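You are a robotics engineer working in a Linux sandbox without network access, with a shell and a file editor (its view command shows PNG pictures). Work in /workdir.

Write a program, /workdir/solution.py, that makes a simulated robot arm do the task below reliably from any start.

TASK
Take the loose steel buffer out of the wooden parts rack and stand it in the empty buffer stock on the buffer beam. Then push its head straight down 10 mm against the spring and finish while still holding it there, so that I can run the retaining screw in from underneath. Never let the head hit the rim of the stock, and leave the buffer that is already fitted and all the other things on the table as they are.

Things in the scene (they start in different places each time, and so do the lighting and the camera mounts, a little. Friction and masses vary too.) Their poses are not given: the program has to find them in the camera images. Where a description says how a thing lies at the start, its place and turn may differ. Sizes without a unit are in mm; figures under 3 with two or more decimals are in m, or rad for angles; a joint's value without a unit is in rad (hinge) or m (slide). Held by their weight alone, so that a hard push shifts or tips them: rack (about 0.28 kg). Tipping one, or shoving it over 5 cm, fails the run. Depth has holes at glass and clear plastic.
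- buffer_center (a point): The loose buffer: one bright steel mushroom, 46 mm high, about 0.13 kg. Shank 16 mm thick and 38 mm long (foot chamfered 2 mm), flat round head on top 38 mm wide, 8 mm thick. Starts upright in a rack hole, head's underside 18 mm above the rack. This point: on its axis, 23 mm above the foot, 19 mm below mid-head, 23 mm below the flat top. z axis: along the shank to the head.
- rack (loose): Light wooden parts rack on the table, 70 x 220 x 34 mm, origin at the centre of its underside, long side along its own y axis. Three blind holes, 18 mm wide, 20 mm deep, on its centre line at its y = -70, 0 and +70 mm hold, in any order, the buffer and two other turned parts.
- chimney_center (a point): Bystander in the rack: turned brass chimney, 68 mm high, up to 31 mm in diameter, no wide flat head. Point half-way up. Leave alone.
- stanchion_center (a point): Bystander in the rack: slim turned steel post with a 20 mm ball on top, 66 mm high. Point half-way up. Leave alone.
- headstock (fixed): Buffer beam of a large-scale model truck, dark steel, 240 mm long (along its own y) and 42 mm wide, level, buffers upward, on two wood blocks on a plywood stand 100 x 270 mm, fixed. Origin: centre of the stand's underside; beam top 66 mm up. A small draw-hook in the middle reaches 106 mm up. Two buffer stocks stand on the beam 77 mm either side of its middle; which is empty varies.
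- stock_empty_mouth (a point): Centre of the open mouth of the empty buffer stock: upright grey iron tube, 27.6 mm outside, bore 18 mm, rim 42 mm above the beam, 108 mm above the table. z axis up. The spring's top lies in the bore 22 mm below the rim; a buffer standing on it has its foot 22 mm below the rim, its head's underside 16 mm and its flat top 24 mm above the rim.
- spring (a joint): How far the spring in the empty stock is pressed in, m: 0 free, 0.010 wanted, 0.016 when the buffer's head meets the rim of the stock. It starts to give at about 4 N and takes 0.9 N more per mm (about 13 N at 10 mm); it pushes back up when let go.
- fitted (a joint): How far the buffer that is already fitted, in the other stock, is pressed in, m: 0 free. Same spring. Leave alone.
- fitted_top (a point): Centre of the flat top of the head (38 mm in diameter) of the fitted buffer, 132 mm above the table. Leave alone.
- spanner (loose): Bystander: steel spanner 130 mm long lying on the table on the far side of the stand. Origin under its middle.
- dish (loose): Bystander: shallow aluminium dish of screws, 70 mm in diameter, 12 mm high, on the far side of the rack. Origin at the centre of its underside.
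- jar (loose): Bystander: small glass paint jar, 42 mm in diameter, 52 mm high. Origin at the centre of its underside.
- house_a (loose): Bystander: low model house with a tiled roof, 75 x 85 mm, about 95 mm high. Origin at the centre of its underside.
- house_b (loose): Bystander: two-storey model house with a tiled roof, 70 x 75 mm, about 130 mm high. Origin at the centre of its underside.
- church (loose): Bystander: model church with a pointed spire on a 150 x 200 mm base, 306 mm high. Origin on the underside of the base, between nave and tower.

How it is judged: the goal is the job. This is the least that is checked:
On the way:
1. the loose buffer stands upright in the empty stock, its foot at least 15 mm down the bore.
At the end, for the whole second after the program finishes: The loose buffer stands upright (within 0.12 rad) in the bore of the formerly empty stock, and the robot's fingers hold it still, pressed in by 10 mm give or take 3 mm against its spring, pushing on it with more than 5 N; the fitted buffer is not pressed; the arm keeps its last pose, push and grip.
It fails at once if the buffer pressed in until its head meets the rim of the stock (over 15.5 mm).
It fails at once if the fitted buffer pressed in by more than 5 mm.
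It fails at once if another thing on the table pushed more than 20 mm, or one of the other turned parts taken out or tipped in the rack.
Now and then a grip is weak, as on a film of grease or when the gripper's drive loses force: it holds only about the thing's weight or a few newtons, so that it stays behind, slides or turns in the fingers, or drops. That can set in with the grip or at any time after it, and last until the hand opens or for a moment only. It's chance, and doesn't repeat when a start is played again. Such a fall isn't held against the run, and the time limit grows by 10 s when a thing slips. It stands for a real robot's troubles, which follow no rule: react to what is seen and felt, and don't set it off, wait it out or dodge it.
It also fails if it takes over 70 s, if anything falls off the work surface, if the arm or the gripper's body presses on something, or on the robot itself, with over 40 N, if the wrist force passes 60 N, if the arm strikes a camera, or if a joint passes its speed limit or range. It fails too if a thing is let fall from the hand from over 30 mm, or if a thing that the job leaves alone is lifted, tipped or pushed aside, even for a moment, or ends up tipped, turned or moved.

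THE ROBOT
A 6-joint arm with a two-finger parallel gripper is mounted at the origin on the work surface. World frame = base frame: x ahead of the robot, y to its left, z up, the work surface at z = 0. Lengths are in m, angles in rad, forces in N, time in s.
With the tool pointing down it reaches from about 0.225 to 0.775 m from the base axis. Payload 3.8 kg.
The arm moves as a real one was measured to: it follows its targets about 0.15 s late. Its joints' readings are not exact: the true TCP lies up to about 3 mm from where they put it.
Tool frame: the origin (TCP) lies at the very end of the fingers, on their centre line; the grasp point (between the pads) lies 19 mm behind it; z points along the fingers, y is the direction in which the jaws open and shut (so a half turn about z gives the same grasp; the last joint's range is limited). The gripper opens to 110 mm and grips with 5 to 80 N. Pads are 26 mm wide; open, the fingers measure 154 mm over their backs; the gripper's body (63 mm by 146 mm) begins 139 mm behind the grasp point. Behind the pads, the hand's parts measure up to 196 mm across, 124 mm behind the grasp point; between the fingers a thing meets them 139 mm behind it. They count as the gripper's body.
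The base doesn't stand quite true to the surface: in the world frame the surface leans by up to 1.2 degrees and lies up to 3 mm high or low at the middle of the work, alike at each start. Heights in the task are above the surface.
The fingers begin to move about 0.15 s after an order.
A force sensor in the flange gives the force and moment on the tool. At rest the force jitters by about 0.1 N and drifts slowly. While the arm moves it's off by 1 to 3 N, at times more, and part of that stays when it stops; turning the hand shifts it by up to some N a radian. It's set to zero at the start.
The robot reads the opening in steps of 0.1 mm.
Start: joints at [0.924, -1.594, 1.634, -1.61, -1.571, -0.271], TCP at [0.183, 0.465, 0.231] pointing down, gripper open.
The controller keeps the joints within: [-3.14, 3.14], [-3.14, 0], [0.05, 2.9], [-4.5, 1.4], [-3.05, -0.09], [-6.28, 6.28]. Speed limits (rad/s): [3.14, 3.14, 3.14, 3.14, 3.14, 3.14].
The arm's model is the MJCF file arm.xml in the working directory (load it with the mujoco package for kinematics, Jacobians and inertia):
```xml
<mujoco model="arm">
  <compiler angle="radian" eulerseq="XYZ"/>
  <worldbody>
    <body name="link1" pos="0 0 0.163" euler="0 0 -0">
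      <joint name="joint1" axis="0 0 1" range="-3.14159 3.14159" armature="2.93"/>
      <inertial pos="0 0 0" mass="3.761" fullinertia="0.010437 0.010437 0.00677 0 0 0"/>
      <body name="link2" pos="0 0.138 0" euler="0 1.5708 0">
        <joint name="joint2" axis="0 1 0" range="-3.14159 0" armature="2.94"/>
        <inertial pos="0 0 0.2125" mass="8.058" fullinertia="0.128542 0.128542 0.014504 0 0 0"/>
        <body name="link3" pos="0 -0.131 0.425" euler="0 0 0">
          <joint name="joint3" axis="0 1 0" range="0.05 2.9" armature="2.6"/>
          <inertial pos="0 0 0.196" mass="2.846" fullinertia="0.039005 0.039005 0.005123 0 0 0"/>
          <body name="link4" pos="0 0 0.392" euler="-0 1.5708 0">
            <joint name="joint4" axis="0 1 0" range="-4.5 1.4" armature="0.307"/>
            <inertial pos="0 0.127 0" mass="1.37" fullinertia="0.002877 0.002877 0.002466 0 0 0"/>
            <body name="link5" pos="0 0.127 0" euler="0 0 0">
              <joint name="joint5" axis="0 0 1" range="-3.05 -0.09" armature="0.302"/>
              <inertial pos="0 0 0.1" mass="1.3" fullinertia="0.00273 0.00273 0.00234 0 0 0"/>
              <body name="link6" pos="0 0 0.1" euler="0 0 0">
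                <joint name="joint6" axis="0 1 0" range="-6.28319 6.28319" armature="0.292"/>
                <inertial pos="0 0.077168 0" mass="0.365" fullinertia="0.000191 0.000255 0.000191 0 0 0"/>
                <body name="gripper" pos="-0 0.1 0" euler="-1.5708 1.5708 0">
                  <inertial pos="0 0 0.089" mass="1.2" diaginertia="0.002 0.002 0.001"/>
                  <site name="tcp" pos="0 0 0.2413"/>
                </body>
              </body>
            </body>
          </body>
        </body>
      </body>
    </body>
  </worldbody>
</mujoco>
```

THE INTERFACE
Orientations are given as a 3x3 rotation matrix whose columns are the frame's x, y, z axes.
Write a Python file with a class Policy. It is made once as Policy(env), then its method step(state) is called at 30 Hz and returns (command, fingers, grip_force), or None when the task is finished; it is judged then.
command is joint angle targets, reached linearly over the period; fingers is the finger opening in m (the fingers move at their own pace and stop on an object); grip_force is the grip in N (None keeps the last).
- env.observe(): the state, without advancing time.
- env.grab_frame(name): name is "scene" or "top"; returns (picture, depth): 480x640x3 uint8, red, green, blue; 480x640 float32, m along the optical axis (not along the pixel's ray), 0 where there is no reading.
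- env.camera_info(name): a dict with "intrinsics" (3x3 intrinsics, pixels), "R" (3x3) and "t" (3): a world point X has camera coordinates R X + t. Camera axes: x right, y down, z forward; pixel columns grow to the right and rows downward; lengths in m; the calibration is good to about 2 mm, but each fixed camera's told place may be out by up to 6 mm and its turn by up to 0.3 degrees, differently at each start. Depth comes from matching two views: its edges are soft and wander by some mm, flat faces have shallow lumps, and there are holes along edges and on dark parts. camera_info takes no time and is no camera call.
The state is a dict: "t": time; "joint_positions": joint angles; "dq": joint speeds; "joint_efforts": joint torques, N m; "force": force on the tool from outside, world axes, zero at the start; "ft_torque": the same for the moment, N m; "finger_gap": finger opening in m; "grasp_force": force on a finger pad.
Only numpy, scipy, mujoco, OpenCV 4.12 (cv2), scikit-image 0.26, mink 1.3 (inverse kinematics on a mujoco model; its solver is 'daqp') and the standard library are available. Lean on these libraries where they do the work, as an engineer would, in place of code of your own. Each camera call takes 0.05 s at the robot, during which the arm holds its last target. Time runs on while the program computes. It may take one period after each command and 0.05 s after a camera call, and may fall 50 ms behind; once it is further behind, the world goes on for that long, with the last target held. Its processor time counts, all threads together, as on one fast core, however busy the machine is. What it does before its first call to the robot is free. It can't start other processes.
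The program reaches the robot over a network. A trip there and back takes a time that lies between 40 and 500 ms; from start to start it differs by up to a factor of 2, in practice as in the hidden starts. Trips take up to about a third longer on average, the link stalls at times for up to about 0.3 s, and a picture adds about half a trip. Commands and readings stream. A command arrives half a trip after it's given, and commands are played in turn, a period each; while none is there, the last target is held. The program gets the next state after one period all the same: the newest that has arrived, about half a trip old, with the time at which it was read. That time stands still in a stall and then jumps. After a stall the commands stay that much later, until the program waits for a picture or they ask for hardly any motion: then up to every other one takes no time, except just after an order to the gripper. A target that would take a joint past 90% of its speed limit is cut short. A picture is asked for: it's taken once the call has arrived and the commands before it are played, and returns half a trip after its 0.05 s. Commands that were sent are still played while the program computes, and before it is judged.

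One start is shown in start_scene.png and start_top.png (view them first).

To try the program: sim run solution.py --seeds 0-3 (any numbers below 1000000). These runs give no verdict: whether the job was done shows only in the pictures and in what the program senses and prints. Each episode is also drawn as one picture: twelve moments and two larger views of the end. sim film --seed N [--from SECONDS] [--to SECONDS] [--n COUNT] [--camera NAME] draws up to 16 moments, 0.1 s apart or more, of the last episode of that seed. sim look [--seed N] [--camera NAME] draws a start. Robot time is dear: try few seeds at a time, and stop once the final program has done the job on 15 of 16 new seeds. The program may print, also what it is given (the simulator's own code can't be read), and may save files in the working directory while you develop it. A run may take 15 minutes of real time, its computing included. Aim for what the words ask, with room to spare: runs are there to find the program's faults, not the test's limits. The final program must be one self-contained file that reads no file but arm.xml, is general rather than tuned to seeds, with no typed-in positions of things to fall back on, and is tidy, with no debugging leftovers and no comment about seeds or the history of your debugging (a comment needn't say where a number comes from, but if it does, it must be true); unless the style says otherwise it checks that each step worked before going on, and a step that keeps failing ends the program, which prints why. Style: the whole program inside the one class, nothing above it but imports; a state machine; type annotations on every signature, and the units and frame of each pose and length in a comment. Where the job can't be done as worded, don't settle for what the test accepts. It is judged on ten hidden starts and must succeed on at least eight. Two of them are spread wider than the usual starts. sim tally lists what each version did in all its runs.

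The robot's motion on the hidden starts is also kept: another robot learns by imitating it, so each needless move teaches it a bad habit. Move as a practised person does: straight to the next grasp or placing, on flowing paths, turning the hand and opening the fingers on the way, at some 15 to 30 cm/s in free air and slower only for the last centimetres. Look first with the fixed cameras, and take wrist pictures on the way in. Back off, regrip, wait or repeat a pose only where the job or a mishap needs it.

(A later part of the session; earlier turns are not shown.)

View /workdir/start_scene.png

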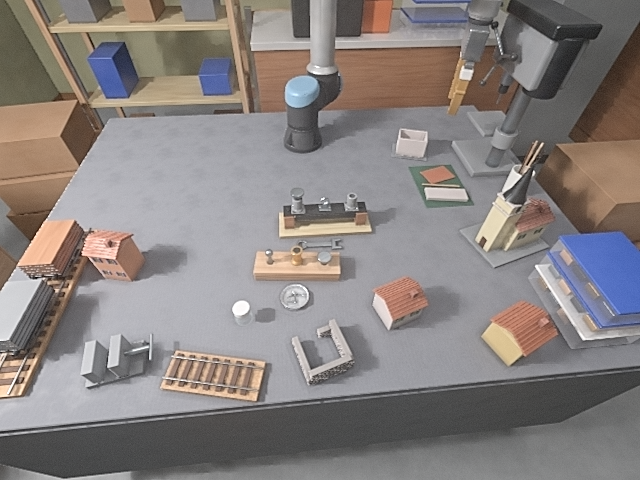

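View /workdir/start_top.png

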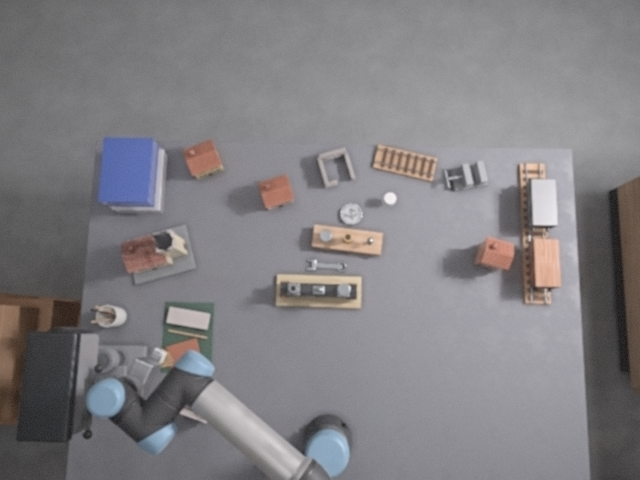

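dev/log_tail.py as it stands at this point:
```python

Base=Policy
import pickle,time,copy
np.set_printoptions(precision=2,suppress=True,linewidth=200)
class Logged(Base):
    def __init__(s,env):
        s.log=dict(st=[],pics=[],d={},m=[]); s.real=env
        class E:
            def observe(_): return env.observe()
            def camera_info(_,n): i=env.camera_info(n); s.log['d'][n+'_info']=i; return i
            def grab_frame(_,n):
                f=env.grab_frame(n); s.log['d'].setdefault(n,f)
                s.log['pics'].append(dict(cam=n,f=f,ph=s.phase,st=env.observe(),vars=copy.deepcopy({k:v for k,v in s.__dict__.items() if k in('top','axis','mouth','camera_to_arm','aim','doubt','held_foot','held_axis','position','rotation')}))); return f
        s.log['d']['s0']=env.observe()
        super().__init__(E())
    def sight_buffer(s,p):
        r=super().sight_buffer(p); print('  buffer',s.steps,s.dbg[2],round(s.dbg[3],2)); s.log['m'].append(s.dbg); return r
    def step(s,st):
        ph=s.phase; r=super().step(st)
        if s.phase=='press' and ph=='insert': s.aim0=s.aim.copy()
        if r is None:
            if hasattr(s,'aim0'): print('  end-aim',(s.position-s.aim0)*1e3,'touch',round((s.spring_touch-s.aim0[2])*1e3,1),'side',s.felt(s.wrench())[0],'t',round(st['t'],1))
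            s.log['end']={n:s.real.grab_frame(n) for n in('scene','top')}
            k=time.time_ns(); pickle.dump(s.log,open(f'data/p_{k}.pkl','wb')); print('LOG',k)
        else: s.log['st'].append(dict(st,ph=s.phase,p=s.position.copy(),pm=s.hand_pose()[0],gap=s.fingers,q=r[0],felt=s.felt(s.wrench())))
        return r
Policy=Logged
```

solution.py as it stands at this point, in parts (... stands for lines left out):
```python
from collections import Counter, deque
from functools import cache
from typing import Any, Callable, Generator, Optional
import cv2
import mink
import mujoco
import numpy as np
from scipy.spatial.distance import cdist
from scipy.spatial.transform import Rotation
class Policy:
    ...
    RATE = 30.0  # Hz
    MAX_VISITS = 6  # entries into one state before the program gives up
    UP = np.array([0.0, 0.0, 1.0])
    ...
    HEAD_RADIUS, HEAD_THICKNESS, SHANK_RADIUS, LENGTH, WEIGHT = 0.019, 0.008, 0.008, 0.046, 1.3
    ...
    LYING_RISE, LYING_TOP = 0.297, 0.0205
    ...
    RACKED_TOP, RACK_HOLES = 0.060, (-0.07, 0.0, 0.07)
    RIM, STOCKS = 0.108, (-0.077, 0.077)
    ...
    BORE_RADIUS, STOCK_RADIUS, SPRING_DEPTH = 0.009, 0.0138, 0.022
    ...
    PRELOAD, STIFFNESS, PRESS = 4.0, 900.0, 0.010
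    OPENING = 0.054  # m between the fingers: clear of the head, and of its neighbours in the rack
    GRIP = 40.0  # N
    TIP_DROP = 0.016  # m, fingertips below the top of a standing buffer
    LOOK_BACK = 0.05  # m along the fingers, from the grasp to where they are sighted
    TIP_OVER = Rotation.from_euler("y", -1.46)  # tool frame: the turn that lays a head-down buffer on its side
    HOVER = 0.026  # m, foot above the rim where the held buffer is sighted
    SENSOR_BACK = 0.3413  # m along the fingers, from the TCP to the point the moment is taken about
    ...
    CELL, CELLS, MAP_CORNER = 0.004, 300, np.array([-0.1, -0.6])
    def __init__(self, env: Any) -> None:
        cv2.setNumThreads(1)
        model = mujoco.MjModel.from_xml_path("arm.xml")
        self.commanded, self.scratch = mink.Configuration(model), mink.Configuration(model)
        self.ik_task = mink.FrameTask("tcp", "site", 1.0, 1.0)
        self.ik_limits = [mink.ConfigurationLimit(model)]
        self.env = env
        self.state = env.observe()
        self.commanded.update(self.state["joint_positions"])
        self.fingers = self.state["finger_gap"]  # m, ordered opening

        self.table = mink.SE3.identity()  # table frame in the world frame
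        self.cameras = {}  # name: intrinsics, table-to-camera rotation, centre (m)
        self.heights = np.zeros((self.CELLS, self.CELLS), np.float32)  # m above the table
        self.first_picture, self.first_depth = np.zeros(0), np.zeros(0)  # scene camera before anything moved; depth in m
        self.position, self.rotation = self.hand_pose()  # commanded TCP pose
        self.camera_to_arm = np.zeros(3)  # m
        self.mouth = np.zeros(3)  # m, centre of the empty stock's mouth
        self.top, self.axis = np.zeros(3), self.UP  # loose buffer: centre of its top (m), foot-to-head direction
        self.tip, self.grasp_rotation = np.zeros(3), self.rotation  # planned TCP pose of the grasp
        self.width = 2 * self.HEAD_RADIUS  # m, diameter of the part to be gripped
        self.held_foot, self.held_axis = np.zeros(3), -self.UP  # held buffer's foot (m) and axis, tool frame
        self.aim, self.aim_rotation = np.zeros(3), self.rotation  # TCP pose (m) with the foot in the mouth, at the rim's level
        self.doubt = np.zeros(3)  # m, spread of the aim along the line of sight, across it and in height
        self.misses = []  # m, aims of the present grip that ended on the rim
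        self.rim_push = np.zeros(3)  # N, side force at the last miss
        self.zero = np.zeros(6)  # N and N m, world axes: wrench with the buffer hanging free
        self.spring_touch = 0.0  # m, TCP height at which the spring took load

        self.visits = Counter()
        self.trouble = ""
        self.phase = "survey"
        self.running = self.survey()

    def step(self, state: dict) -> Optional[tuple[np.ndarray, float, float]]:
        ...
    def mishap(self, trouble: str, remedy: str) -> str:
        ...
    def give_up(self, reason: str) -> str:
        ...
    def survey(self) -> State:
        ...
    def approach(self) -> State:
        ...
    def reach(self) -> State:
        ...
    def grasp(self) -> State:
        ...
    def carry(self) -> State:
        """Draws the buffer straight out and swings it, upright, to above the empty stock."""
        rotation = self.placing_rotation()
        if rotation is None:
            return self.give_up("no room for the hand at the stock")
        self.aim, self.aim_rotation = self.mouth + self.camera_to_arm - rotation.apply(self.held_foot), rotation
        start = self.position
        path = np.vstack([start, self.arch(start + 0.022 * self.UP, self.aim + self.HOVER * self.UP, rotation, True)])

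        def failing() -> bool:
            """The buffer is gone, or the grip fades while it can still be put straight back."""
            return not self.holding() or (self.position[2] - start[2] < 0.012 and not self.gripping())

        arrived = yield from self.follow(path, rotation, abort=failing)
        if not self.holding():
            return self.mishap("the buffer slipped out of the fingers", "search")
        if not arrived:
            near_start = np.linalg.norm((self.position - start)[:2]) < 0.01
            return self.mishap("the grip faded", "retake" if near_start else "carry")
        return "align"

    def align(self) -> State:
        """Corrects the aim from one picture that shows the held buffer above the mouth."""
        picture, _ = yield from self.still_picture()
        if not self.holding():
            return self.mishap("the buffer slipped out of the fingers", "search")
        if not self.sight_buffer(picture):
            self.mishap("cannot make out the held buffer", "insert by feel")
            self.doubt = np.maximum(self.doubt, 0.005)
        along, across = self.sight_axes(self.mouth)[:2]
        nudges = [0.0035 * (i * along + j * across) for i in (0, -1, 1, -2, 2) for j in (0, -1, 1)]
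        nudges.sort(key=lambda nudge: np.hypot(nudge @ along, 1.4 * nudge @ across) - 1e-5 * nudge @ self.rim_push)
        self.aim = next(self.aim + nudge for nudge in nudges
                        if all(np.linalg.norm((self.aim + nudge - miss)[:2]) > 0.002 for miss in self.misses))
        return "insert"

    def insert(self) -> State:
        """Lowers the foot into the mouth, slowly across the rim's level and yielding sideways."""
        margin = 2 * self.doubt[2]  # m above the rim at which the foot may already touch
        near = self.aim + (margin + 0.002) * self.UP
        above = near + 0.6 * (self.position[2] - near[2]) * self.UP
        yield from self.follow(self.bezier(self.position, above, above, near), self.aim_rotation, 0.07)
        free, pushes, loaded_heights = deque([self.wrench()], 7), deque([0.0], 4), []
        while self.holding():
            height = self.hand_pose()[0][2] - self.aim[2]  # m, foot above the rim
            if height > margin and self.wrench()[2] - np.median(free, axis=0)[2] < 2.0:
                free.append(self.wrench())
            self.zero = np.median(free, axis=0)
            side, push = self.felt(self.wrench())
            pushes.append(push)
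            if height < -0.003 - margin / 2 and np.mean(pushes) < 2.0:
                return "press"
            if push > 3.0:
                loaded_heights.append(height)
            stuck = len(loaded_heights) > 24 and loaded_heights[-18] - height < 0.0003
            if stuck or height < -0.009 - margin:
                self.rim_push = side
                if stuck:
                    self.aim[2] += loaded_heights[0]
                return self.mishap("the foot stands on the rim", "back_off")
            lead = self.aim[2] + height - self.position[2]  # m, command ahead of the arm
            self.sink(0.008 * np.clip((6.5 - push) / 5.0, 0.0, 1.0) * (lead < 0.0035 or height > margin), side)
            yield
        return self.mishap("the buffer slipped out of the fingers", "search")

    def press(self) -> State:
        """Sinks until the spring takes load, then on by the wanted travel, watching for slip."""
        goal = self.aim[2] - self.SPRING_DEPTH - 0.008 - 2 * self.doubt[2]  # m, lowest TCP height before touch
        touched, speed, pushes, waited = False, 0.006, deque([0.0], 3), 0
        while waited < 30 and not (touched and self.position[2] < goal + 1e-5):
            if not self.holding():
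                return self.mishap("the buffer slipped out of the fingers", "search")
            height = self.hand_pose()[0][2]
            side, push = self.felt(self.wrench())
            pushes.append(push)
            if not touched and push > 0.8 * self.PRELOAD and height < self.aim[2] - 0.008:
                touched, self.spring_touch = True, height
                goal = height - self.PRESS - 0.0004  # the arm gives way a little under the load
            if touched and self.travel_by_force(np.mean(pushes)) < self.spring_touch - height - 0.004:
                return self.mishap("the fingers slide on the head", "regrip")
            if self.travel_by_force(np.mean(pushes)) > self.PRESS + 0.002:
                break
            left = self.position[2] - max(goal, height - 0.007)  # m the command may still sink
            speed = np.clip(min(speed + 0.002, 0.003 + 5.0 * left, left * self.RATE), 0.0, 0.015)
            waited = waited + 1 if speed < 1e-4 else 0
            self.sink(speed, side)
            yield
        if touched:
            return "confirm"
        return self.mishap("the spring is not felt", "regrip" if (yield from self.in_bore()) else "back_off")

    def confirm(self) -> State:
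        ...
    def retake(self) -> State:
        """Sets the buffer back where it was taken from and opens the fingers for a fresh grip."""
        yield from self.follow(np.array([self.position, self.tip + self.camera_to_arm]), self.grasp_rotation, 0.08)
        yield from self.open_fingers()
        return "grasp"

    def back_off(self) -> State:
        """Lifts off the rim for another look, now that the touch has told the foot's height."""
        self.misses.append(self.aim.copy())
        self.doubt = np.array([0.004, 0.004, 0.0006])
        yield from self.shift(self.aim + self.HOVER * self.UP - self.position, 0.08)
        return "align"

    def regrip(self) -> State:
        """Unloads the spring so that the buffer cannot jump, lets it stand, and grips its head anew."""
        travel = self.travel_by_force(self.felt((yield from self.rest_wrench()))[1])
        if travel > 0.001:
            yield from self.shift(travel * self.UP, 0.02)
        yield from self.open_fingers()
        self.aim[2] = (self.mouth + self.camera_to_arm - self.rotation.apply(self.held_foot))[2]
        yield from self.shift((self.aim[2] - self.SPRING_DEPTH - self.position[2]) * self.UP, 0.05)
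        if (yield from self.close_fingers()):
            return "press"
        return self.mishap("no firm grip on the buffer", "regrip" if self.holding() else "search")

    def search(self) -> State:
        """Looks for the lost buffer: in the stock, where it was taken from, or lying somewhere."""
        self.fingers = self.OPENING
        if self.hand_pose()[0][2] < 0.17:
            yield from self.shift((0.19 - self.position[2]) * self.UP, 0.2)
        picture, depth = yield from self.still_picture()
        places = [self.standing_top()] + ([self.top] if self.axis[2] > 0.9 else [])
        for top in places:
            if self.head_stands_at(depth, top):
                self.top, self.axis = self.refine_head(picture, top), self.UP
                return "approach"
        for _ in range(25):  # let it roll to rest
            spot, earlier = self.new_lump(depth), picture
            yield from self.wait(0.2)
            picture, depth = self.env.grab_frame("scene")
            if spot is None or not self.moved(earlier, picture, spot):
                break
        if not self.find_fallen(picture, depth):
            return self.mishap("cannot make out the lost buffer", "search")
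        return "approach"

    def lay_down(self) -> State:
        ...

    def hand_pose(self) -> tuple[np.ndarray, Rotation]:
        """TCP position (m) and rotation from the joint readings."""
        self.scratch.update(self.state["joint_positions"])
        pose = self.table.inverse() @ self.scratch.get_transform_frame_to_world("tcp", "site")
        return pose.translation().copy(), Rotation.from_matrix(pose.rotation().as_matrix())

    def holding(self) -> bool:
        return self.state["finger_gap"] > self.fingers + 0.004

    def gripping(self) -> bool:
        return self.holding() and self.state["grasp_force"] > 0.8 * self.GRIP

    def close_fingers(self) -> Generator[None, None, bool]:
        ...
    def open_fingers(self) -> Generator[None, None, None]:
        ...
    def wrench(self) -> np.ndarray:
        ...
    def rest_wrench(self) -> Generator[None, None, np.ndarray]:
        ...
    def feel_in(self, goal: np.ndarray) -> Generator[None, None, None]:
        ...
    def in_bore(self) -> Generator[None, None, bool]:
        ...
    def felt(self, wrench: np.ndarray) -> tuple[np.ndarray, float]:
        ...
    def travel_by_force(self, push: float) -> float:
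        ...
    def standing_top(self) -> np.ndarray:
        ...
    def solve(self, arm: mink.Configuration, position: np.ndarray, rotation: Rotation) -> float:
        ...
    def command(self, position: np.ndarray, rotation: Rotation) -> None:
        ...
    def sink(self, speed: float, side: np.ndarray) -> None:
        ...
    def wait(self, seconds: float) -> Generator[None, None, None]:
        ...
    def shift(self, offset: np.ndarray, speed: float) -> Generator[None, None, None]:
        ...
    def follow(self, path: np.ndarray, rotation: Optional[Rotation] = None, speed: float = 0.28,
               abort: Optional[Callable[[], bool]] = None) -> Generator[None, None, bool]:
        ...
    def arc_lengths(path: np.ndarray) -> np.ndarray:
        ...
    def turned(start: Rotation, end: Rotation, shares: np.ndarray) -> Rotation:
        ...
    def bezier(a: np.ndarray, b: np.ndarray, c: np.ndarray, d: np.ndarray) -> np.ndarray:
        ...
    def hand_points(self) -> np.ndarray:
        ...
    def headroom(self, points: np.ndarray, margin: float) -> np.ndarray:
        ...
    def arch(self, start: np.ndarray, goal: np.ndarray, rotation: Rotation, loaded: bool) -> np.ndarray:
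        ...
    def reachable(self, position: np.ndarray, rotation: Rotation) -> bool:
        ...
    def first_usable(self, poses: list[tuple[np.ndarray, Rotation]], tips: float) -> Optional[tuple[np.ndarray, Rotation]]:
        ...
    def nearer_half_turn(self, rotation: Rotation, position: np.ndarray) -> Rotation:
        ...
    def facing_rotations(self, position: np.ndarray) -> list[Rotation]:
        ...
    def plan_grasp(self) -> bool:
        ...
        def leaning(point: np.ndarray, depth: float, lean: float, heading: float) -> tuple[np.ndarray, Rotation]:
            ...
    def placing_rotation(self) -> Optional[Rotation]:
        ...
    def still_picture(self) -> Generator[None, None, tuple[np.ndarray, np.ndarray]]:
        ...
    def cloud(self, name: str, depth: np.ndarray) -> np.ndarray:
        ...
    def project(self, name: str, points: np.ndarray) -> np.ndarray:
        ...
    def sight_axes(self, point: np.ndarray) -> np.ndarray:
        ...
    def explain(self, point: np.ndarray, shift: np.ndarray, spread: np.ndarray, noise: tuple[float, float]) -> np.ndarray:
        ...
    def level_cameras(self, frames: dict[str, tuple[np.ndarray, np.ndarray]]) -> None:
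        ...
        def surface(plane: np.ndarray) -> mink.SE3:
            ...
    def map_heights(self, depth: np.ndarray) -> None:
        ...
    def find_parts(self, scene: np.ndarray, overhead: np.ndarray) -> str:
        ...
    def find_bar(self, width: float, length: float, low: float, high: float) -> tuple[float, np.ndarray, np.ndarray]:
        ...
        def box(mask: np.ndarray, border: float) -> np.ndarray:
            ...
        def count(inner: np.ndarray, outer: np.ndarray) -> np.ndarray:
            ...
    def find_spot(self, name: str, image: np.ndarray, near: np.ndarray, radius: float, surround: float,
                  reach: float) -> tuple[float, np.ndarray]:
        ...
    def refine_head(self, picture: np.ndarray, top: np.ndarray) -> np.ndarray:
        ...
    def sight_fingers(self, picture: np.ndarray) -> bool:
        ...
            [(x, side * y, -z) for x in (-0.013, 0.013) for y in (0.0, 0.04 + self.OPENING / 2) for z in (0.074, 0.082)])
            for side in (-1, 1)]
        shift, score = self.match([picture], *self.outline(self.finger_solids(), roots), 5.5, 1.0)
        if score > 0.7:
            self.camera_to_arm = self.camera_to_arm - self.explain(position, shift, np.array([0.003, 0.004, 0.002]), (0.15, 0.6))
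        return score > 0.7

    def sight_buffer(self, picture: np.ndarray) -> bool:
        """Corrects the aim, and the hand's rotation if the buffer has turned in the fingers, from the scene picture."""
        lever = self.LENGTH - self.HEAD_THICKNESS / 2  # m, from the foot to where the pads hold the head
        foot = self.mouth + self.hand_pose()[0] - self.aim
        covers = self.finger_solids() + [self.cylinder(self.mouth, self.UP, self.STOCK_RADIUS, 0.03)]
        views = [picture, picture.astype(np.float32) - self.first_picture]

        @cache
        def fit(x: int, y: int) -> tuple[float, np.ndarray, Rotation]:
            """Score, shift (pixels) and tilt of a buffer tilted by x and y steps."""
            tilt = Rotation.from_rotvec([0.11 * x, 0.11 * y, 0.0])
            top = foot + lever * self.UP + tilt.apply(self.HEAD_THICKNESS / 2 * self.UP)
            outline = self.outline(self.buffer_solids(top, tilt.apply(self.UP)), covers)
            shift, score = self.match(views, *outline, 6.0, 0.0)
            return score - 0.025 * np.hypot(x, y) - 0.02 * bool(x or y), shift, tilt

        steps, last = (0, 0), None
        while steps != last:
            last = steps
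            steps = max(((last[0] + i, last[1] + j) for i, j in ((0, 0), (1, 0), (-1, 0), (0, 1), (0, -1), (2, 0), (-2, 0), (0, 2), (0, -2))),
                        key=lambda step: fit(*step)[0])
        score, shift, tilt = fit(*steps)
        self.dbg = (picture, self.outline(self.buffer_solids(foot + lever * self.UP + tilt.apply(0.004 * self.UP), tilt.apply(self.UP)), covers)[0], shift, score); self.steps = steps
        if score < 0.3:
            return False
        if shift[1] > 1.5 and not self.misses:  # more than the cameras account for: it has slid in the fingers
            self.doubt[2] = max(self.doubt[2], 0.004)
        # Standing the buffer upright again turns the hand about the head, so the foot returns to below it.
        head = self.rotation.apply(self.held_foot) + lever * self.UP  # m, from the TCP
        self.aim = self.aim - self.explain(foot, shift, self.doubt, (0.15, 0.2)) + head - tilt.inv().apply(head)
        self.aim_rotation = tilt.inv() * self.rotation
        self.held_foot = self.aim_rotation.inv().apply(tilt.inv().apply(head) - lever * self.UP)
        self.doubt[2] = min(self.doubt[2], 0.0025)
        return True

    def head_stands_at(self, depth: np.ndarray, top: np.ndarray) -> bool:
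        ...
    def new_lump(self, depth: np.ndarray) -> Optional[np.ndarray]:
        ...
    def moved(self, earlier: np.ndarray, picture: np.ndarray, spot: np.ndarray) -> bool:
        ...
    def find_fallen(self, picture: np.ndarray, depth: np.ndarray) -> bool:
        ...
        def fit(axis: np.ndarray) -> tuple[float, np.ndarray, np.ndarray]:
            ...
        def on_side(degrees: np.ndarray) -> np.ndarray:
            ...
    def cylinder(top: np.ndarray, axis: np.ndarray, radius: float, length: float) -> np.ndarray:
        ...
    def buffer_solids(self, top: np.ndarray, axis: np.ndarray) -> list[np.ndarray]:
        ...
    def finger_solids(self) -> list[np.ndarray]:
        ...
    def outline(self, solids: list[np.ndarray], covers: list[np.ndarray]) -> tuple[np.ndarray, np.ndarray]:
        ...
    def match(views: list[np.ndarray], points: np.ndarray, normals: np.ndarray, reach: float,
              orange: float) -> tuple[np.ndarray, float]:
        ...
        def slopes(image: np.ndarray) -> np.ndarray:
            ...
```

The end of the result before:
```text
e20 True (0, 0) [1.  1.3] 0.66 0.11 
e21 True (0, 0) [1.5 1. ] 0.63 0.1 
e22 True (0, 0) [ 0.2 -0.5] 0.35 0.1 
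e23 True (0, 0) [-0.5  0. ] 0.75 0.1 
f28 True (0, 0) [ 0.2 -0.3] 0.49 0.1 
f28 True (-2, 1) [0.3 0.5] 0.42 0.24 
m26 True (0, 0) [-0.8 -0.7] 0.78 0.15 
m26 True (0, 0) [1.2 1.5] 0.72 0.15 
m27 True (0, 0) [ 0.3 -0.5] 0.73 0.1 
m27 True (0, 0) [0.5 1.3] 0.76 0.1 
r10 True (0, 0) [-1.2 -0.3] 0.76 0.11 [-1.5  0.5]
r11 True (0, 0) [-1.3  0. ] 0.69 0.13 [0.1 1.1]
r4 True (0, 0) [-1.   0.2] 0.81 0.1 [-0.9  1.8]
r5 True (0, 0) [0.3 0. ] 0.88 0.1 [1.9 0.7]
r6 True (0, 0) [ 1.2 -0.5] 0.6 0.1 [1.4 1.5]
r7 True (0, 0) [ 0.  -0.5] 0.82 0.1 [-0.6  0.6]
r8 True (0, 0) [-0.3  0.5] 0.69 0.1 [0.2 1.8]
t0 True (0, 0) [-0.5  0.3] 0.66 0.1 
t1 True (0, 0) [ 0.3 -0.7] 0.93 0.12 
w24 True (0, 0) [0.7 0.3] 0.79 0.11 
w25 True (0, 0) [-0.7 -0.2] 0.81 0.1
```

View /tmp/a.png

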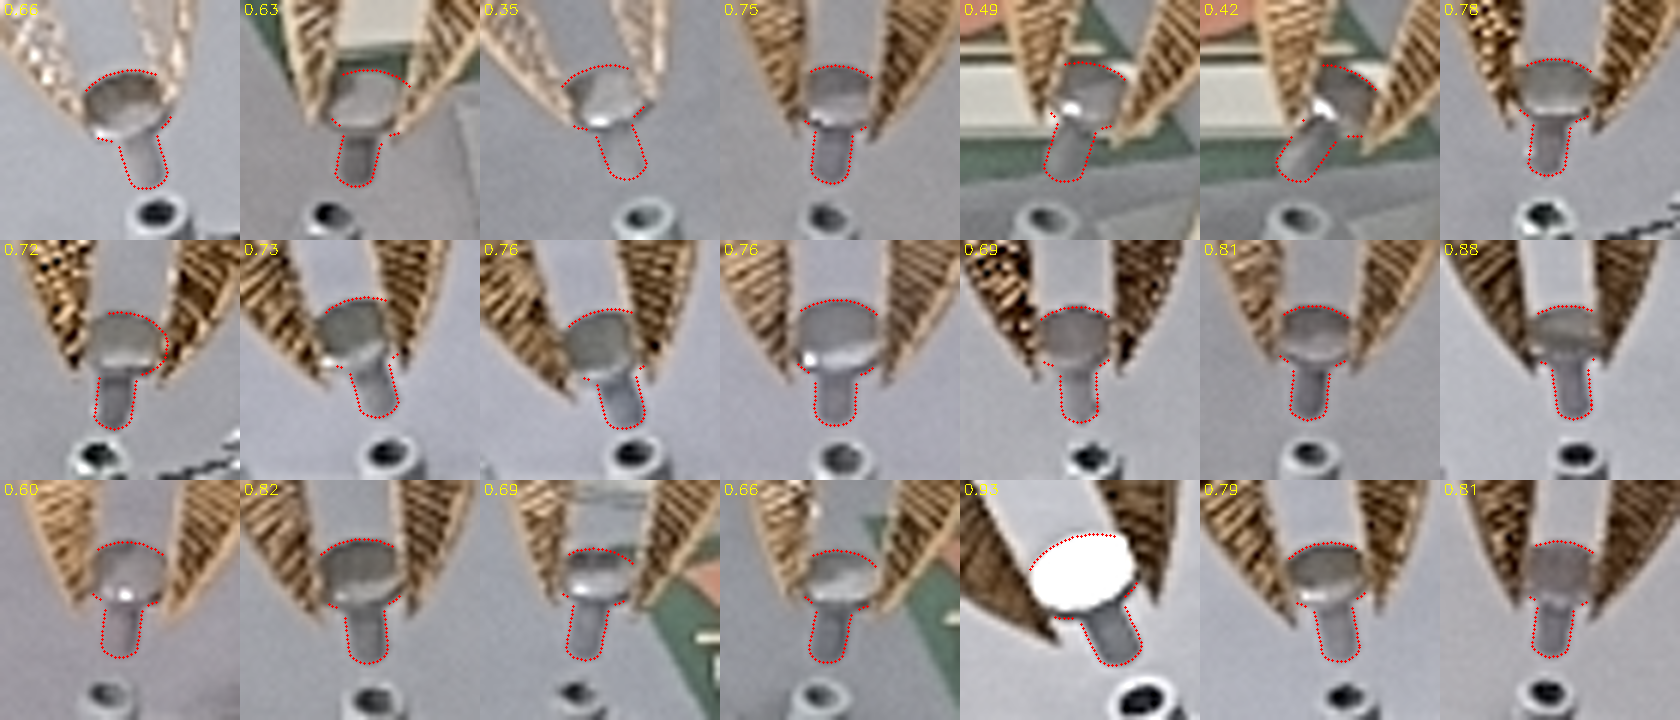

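```bash
cd /workdir; python - <<'E'
import re
s=open('solution.py').read()
def rep(a,b):
    global s
    assert s.count(a)==1,(s.count(a),a); s=s.replace(a,b)
def block(a,b,new):
    global s
    i=s.index(a); j=s.index(b,i); s=s[:i]+new+s[j:]
s=re.sub(r'        self\.dbg = .*\n','',s)
block('    def regrip(','    def search(','''    def regrip(self) -> State:
        """Unloads the spring so that the buffer cannot jump, and lets it stand for a fresh grip."""
        travel = self.travel_by_force(self.felt((yield from self.rest_wrench()))[1])
        if travel > 0.001:
            yield from self.shift(travel * self.UP, 0.02)
        felt_deep = self.spring_touch is not None and self.spring_touch < self.aim[2] - 0.014
        if not felt_deep and not (yield from self.in_bore()):
            return self.mishap("the shank is not in the bore", "back_off")
        yield from self.open_fingers()
        self.top, self.axis = self.standing_top(), self.UP
        self.camera_to_arm[:2] = (self.position + self.held_head() - self.top)[:2]
        if not self.plan_grasp():
            return self.give_up("no room for the hand at the stock")
        return "retake"

''')
rep('''        """Sets the buffer back where it was taken from and opens the fingers for a fresh grip."""''','''        """Returns to the planned grasp pose, which sets the buffer back, and opens the fingers for a fresh grip."""''')
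rep('''        if touched:
            return "confirm"
        return self.mishap("the spring is not felt", "regrip" if (yield from self.in_bore()) else "back_off")
''','''        return "confirm" if touched else self.mishap("the spring is not felt", "regrip")
''')
rep("        touched, speed, pushes, waited = False, 0.006, deque([0.0], 3), 0\n","        touched, speed, pushes, waited = False, 0.006, deque([0.0], 3), 0\n        self.spring_touch = None\n")
rep("self.spring_touch = 0.0  #","self.spring_touch: Optional[float] = None  #")
block('        arrived = yield from','    def align(','''        arrived = yield from self.follow(path, rotation, abort=failing)
        if not self.holding():
            return self.mishap("the buffer slipped out of the fingers", "search")
        return "align" if arrived else self.mishap("the grip faded", "retake")

''')
rep("start[2] < 0.012 and","start[2] < 0.016 and")
rep('''    def holding(self)''','''    def held_head(self) -> np.ndarray:
        """From the TCP to the middle of the held buffer's head (m)."""
        return self.rotation.apply(self.held_foot + (self.LENGTH - self.HEAD_THICKNESS / 2) * self.held_axis)

    def holding(self)''')
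rep('''        lever = self.LENGTH - self.HEAD_THICKNESS / 2  # m, from the foot to where the pads hold the head
''','')
rep('''            top = foot + lever * self.UP + tilt.apply(self.HEAD_THICKNESS / 2 * self.UP)
            outline = self.outline(self.buffer_solids(top, tilt.apply(self.UP)), covers)
''','''            outline = self.outline(self.buffer_solids(foot + self.LENGTH * self.UP, tilt.apply(self.UP)), covers)
''')
block('        steps, last = (0, 0), None','        score, shift, tilt = fit(*steps)','''        steps, last = (0, 0), None
        while steps != last:
            last = x, y = steps
            neighbours = [(x + i, y) for i in (0, -1, 1, -2, 2)] + [(x, y + j) for j in (-1, 1, -2, 2)]
            steps = max(neighbours, key=lambda step: fit(*step)[0])
''')
rep("        head = self.rotation.apply(self.held_foot) + lever * self.UP  # m, from the TCP\n","        head = self.held_head()\n")
rep("        self.held_foot = self.aim_rotation.inv().apply(tilt.inv().apply(head) - lever * self.UP)\n","")
rep("tilted by x and y steps.","tilted about its head by x and y steps of 0.11 rad.")
rep("self.sink(0.008 * np.clip","self.sink(0.0075 * np.clip")
open('solution.py','w').write(s)
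t=open('dev/log_tail.py').read()
a=t.index("    def sight_buffer("); b=t.index("    def step(")
t=t[:a]+'''    def match(s,views,points,normals,reach,orange):
        r=Base.match(views,points,normals,reach,orange); s.ms.append((views[0],points,*r)); return r
    ms=[]
    def sight_fingers(s,p):
        r=super().sight_fingers(p); s.log['m'].append(s.ms[-1]); s.note=f'  fingers {s.ms[-1][2]} {s.ms[-1][3]:.2f} head {s.ms[0][3]:.2f}'; return r
    def sight_buffer(s,p):
        n=len(s.ms); r=super().sight_buffer(p); m=max(s.ms[n:],key=lambda m:m[3]); s.log['m'].append(m)
        print(s.note,'buffer',m[2],round(m[3],2),'tilt',round((s.aim_rotation*s.rotation.inv()).magnitude(),2)); return r
'''+t[b:]
t=t.replace("if hasattr(s,'aim0')","if hasattr(s,'aim0') and s.spring_touch"); open('dev/log_tail.py','w').write(t)
E
awk 'length>120{print FILENAME": "FNR": "length}' solution.py; sed -n 1,345p solution.py
```

```text
solution.py: 68: 121
solution.py: 76: 127
solution.py: 519: 123
solution.py: 567: 122
solution.py: 614: 122
solution.py: 663: 123
solution.py: 686: 124
solution.py: 710: 123
solution.py: 733: 124
solution.py: 746: 121
solution.py: 750: 129
solution.py: 805: 121
solution.py: 832: 121
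solution.py: 863: 133
solution.py: 869: 121
solution.py: 879: 121
from collections import Counter, deque
from functools import cache
from typing import Any, Callable, Generator, Optional

import cv2
import mink
import mujoco
import numpy as np
from scipy.spatial.distance import cdist
from scipy.spatial.transform import Rotation


class Policy:
    """Stands the loose buffer in the empty stock and holds it pressed in by 10 mm.

    State machine: survey > approach > reach > grasp > carry > align > insert > press > confirm.
    Mishaps lead to retake (weak grip at the pick-up), back_off (foot on the rim), regrip (slip on
    the spring), search (buffer lost) and lay_down (buffer found standing on its head).
    Each state is a generator that yields once per control period and returns the next state's name.

    Units: m, rad, N, s; image positions in pixels (column, row).
    Unless a comment says otherwise, poses are in the table frame: the world frame levelled to the
    work surface, z = 0 on it. Things are located in it by the scene camera, the TCP by the joint
    readings; `camera_to_arm` is the measured offset between the two.
    """

    State = Generator[None, None, str]
    RATE = 30.0  # Hz
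    MAX_VISITS = 6  # entries into one state before the program gives up
    UP = np.array([0.0, 0.0, 1.0])

    # The buffer: sizes in m, weight in N.
    HEAD_RADIUS, HEAD_THICKNESS, SHANK_RADIUS, LENGTH, WEIGHT = 0.019, 0.008, 0.008, 0.046, 1.3
    # Lying on its side: its axis's rise from foot to head (rad), and the height of the top's centre (m).
    LYING_RISE, LYING_TOP = 0.297, 0.0205
    # Rack and beam, m: heights above the table, and places along each one's long axis.
    RACKED_TOP, RACK_HOLES = 0.060, (-0.07, 0.0, 0.07)
    RIM, STOCKS = 0.108, (-0.077, 0.077)
    # The stock, m; SPRING_DEPTH is below the rim.
    BORE_RADIUS, STOCK_RADIUS, SPRING_DEPTH = 0.009, 0.0138, 0.022
    # The spring: N, N/m, and the wanted travel in m.
    PRELOAD, STIFFNESS, PRESS = 4.0, 900.0, 0.010

    OPENING = 0.054  # m between the fingers: clear of the head, and of its neighbours in the rack
    GRIP = 40.0  # N
    TIP_DROP = 0.016  # m, fingertips below the top of a standing buffer
    LOOK_BACK = 0.05  # m along the fingers, from the grasp to where they are sighted
    TIP_OVER = Rotation.from_euler("y", -1.46)  # tool frame: the turn that lays a head-down buffer on its side
    HOVER = 0.026  # m, foot above the rim where the held buffer is sighted
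    SENSOR_BACK = 0.3413  # m along the fingers, from the TCP to the point the moment is taken about
    # Height map: cell size (m), cells per side, and the x, y of cell (0, 0) (m).
    CELL, CELLS, MAP_CORNER = 0.004, 300, np.array([-0.1, -0.6])

    def __init__(self, env: Any) -> None:
        cv2.setNumThreads(1)
        model = mujoco.MjModel.from_xml_path("arm.xml")
        self.commanded, self.scratch = mink.Configuration(model), mink.Configuration(model)
        self.ik_task = mink.FrameTask("tcp", "site", 1.0, 1.0)
        self.ik_limits = [mink.ConfigurationLimit(model)]
        self.env = env
        self.state = env.observe()
        self.commanded.update(self.state["joint_positions"])
        self.fingers = self.state["finger_gap"]  # m, ordered opening

        self.table = mink.SE3.identity()  # table frame in the world frame
        self.cameras = {}  # name: intrinsics, table-to-camera rotation, centre (m)
        self.heights = np.zeros((self.CELLS, self.CELLS), np.float32)  # m above the table
        self.first_picture, self.first_depth = np.zeros(0), np.zeros(0)  # scene camera before anything moved; depth in m
        self.position, self.rotation = self.hand_pose()  # commanded TCP pose
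        self.camera_to_arm = np.zeros(3)  # m
        self.mouth = np.zeros(3)  # m, centre of the empty stock's mouth
        self.top, self.axis = np.zeros(3), self.UP  # loose buffer: centre of its top (m), foot-to-head direction
        self.tip, self.grasp_rotation = np.zeros(3), self.rotation  # planned TCP pose of the grasp
        self.width = 2 * self.HEAD_RADIUS  # m, diameter of the part to be gripped
        self.held_foot, self.held_axis = np.zeros(3), -self.UP  # held buffer's foot (m) and axis, tool frame
        self.aim, self.aim_rotation = np.zeros(3), self.rotation  # TCP pose (m) with the foot in the mouth, at the rim's level
        self.doubt = np.zeros(3)  # m, spread of the aim along the line of sight, across it and in height
        self.misses = []  # m, aims of the present grip that ended on the rim
        self.rim_push = np.zeros(3)  # N, side force at the last miss
        self.zero = np.zeros(6)  # N and N m, world axes: wrench with the buffer hanging free
        self.spring_touch: Optional[float] = None  # m, TCP height at which the spring took load

        self.visits = Counter()
        self.trouble = ""
        self.phase = "survey"
        self.running = self.survey()

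    def step(self, state: dict) -> Optional[tuple[np.ndarray, float, float]]:
        """Advances the state machine; returns joint targets (rad), opening (m) and grip (N)."""
        self.state = state
        while self.phase != "done":
            try:
                next(self.running)
                return self.commanded.q.copy(), self.fingers, self.GRIP
            except StopIteration as ended:
                self.phase = ended.value
            self.visits[self.phase] += 1
            if self.visits[self.phase] > self.MAX_VISITS:
                self.phase = self.give_up(f"'{self.phase}' keeps failing ({self.trouble})")
            if self.phase != "done":
                self.running = getattr(self, self.phase)()
        return None

    def mishap(self, trouble: str, remedy: str) -> str:
        self.trouble = trouble
        print(f"{self.state['t']:.1f} s: {trouble}; next: {remedy}")
        return remedy

    def give_up(self, reason: str) -> str:
        print(f"Stopped at {self.state['t']:.1f} s, job not done: {reason}")
        return "done"

    # ------------------------------------------------------------------ states

    def survey(self) -> State:
        """Finds the table, the empty stock and the loose buffer with both fixed cameras."""
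        frames = {name: self.env.grab_frame(name) for name in ("scene", "top")}
        self.first_picture, self.first_depth = frames["scene"]
        self.level_cameras(frames)
        self.map_heights(frames["top"][1])
        self.position, self.rotation = self.hand_pose()
        missing = self.find_parts(frames["scene"][0], frames["top"][0])
        if missing:
            yield
            return self.mishap(f"cannot see {missing}", "survey")
        return "approach"

    def approach(self) -> State:
        """Flies to just short of the grasp, turning the hand and setting the fingers on the way."""
        if not self.plan_grasp():
            return self.give_up("no room for the hand at the buffer")
        self.fingers = self.OPENING
        goal = self.tip + self.camera_to_arm + self.grasp_rotation.apply([0.0, 0.0, -self.LOOK_BACK])
        yield from self.follow(self.arch(self.position, goal, self.grasp_rotation, False), self.grasp_rotation)
        return "reach"

    def reach(self) -> State:
        """Brings the fingers round the buffer: by sight if it stands upright, by feel if it has fallen."""
        upright = self.axis[2] > 0.9
        if upright:
            picture, _ = yield from self.still_picture()
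            if not self.sight_fingers(picture):
                return self.mishap("cannot see the fingers", "reach")
        tip, back = self.tip + self.camera_to_arm, self.rotation.apply(-self.UP)
        near = tip if upright else tip + 0.018 * back
        yield from self.follow(self.bezier(self.position, tip + 0.04 * back, tip + 0.03 * back, near), speed=0.12)
        if not upright:
            yield from self.feel_in(tip)
        self.tip = self.position - self.camera_to_arm
        return "grasp"

    def grasp(self) -> State:
        """Closes the fingers, checks the grip, and notes how the buffer sits in the hand."""
        in_stock = np.linalg.norm(self.top - self.standing_top()) < 0.01
        if in_stock:
            self.zero = (yield from self.rest_wrench()) - np.r_[self.WEIGHT * self.UP, np.zeros(3)]
        if not (yield from self.close_fingers()):
            return self.mishap("no firm grip on the buffer", "retake" if self.holding() else "search")
        foot = self.top - self.LENGTH * self.axis
        self.held_foot, self.held_axis = self.rotation.inv().apply([foot - self.tip, self.axis])
        self.doubt = np.array([0.0018, 0.003, 0.0011] if self.axis[2] > 0.9 else [0.004, 0.004, 0.003])
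        self.misses = []
        if in_stock:
            self.aim, self.aim_rotation = self.position + self.SPRING_DEPTH * self.UP, self.rotation
            return "press"
        return "lay_down" if self.axis[2] < -0.9 else "carry"

    def carry(self) -> State:
        """Draws the buffer straight out and swings it, upright, to above the empty stock."""
        rotation = self.placing_rotation()
        if rotation is None:
            return self.give_up("no room for the hand at the stock")
        self.aim, self.aim_rotation = self.mouth + self.camera_to_arm - rotation.apply(self.held_foot), rotation
        start = self.position
        path = np.vstack([start, self.arch(start + 0.022 * self.UP, self.aim + self.HOVER * self.UP, rotation, True)])

        def failing() -> bool:
            """The buffer is gone, or the grip fades while it can still be put straight back."""
            return not self.holding() or (self.position[2] - start[2] < 0.016 and not self.gripping())

        arrived = yield from self.follow(path, rotation, abort=failing)
        if not self.holding():
            return self.mishap("the buffer slipped out of the fingers", "search")
        return "align" if arrived else self.mishap("the grip faded", "retake")

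    def align(self) -> State:
        """Corrects the aim from one picture that shows the held buffer above the mouth."""
        picture, _ = yield from self.still_picture()
        if not self.holding():
            return self.mishap("the buffer slipped out of the fingers", "search")
        if not self.sight_buffer(picture):
            self.mishap("cannot make out the held buffer", "insert by feel")
            self.doubt = np.maximum(self.doubt, 0.005)
        along, across = self.sight_axes(self.mouth)[:2]
        nudges = [0.0035 * (i * along + j * across) for i in (0, -1, 1, -2, 2) for j in (0, -1, 1)]
        nudges.sort(key=lambda nudge: np.hypot(nudge @ along, 1.4 * nudge @ across) - 1e-5 * nudge @ self.rim_push)
        self.aim = next(self.aim + nudge for nudge in nudges
                        if all(np.linalg.norm((self.aim + nudge - miss)[:2]) > 0.002 for miss in self.misses))
        return "insert"

    def insert(self) -> State:
        """Lowers the foot into the mouth, slowly across the rim's level and yielding sideways."""
        margin = 2 * self.doubt[2]  # m above the rim at which the foot may already touch
        near = self.aim + (margin + 0.002) * self.UP
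        above = near + 0.6 * (self.position[2] - near[2]) * self.UP
        yield from self.follow(self.bezier(self.position, above, above, near), self.aim_rotation, 0.07)
        free, pushes, loaded_heights = deque([self.wrench()], 7), deque([0.0], 4), []
        while self.holding():
            height = self.hand_pose()[0][2] - self.aim[2]  # m, foot above the rim
            if height > margin and self.wrench()[2] - np.median(free, axis=0)[2] < 2.0:
                free.append(self.wrench())
            self.zero = np.median(free, axis=0)
            side, push = self.felt(self.wrench())
            pushes.append(push)
            if height < -0.003 - margin / 2 and np.mean(pushes) < 2.0:
                return "press"
            if push > 3.0:
                loaded_heights.append(height)
            stuck = len(loaded_heights) > 24 and loaded_heights[-18] - height < 0.0003
            if stuck or height < -0.009 - margin:
                self.rim_push = side
                if stuck:
                    self.aim[2] += loaded_heights[0]
                return self.mishap("the foot stands on the rim", "back_off")
            lead = self.aim[2] + height - self.position[2]  # m, command ahead of the arm
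            self.sink(0.0075 * np.clip((6.5 - push) / 5.0, 0.0, 1.0) * (lead < 0.0035 or height > margin), side)
            yield
        return self.mishap("the buffer slipped out of the fingers", "search")

    def press(self) -> State:
        """Sinks until the spring takes load, then on by the wanted travel, watching for slip."""
        goal = self.aim[2] - self.SPRING_DEPTH - 0.008 - 2 * self.doubt[2]  # m, lowest TCP height before touch
        touched, speed, pushes, waited = False, 0.006, deque([0.0], 3), 0
        self.spring_touch = None
        while waited < 30 and not (touched and self.position[2] < goal + 1e-5):
            if not self.holding():
                return self.mishap("the buffer slipped out of the fingers", "search")
            height = self.hand_pose()[0][2]
            side, push = self.felt(self.wrench())
            pushes.append(push)
            if not touched and push > 0.8 * self.PRELOAD and height < self.aim[2] - 0.008:
                touched, self.spring_touch = True, height
                goal = height - self.PRESS - 0.0004  # the arm gives way a little under the load
            if touched and self.travel_by_force(np.mean(pushes)) < self.spring_touch - height - 0.004:
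                return self.mishap("the fingers slide on the head", "regrip")
            if self.travel_by_force(np.mean(pushes)) > self.PRESS + 0.002:
                break
            left = self.position[2] - max(goal, height - 0.007)  # m the command may still sink
            speed = np.clip(min(speed + 0.002, 0.003 + 5.0 * left, left * self.RATE), 0.0, 0.015)
            waited = waited + 1 if speed < 1e-4 else 0
            self.sink(speed, side)
            yield
        return "confirm" if touched else self.mishap("the spring is not felt", "regrip")

    def confirm(self) -> State:
        """At rest, checks the spring's travel both by force and by distance, and trims it if needed."""
        push = self.felt((yield from self.rest_wrench()))[1]
        by_force = self.travel_by_force(push)
        by_distance = self.spring_touch - self.hand_pose()[0][2]
        if abs(by_force - by_distance) > 0.003 or abs(self.felt(self.wrench())[1] - push) > 2.0 or not self.gripping():
            return self.mishap("the grip is not sound under the load", "regrip")
        shortfall = self.PRESS - (by_force + by_distance) / 2
        if abs(shortfall) > 0.0012:
            yield from self.shift(-shortfall * self.UP, 0.01)
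            return self.mishap(f"{1000 * shortfall:.1f} mm short of the wanted travel", "confirm")
        print(f"Holding the buffer with {push:.1f} N: pressed in {1000 * by_distance:.1f} mm by distance, "
              f"{1000 * by_force:.1f} mm by force.")
        return "done"

    def retake(self) -> State:
        """Returns to the planned grasp pose, which sets the buffer back, and opens the fingers for a fresh grip."""
        yield from self.follow(np.array([self.position, self.tip + self.camera_to_arm]), self.grasp_rotation, 0.08)
        yield from self.open_fingers()
        return "grasp"

    def back_off(self) -> State:
        """Lifts off the rim for another look, now that the touch has told the foot's height."""
        self.misses.append(self.aim.copy())
        self.doubt = np.array([0.004, 0.004, 0.0006])
        yield from self.shift(self.aim + self.HOVER * self.UP - self.position, 0.08)
        return "align"

    def regrip(self) -> State:
        """Unloads the spring so that the buffer cannot jump, and lets it stand for a fresh grip."""
        travel = self.travel_by_force(self.felt((yield from self.rest_wrench()))[1])
        if travel > 0.001:
            yield from self.shift(travel * self.UP, 0.02)
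        felt_deep = self.spring_touch is not None and self.spring_touch < self.aim[2] - 0.014
        if not felt_deep and not (yield from self.in_bore()):
            return self.mishap("the shank is not in the bore", "back_off")
        yield from self.open_fingers()
        self.top, self.axis = self.standing_top(), self.UP
        self.camera_to_arm[:2] = (self.position + self.held_head() - self.top)[:2]
        if not self.plan_grasp():
            return self.give_up("no room for the hand at the stock")
        return "retake"

    def search(self) -> State:
        """Looks for the lost buffer: in the stock, where it was taken from, or lying somewhere."""
        self.fingers = self.OPENING
        if self.hand_pose()[0][2] < 0.17:
            yield from self.shift((0.19 - self.position[2]) * self.UP, 0.2)
        picture, depth = yield from self.still_picture()
        places = [self.standing_top()] + ([self.top] if self.axis[2] > 0.9 else [])
        for top in places:
            if self.head_stands_at(depth, top):
                self.top, self.axis = self.refine_head(picture, top), self.UP
                return "approach"
        for _ in range(25):  # let it roll to rest
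            spot, earlier = self.new_lump(depth), picture
            yield from self.wait(0.2)
            picture, depth = self.env.grab_frame("scene")
            if spot is None or not self.moved(earlier, picture, spot):
                break
        if not self.find_fallen(picture, depth):
            return self.mishap("cannot make out the lost buffer", "search")
        return "approach"

    def lay_down(self) -> State:
        """Turns a buffer that stood on its head onto its side, from where one grasp can set it upright."""
        rotation = self.rotation * self.TIP_OVER
        held_top = self.held_foot + self.LENGTH * self.held_axis
        goal = self.top + self.camera_to_arm + (self.HEAD_RADIUS + 0.005) * self.UP - rotation.apply(held_top)
        lift = 0.05 * self.UP
        yield from self.follow(self.bezier(self.position, self.position + lift, goal + lift, goal), rotation)
        yield from self.open_fingers()
        return "search"

    # ------------------------------------------------------------------ hand and touch

    def hand_pose(self) -> tuple[np.ndarray, Rotation]:
        """TCP position (m) and rotation from the joint readings."""
        self.scratch.update(self.state["joint_positions"])
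        pose = self.table.inverse() @ self.scratch.get_transform_frame_to_world("tcp", "site")
        return pose.translation().copy(), Rotation.from_matrix(pose.rotation().as_matrix())

    def held_head(self) -> np.ndarray:
        """From the TCP to the middle of the held buffer's head (m)."""
        return self.rotation.apply(self.held_foot + (self.LENGTH - self.HEAD_THICKNESS / 2) * self.held_axis)

    def holding(self) -> bool:
        return self.state["finger_gap"] > self.fingers + 0.004

    def gripping(self) -> bool:
        return self.holding() and self.state["grasp_force"] > 0.8 * self.GRIP
```

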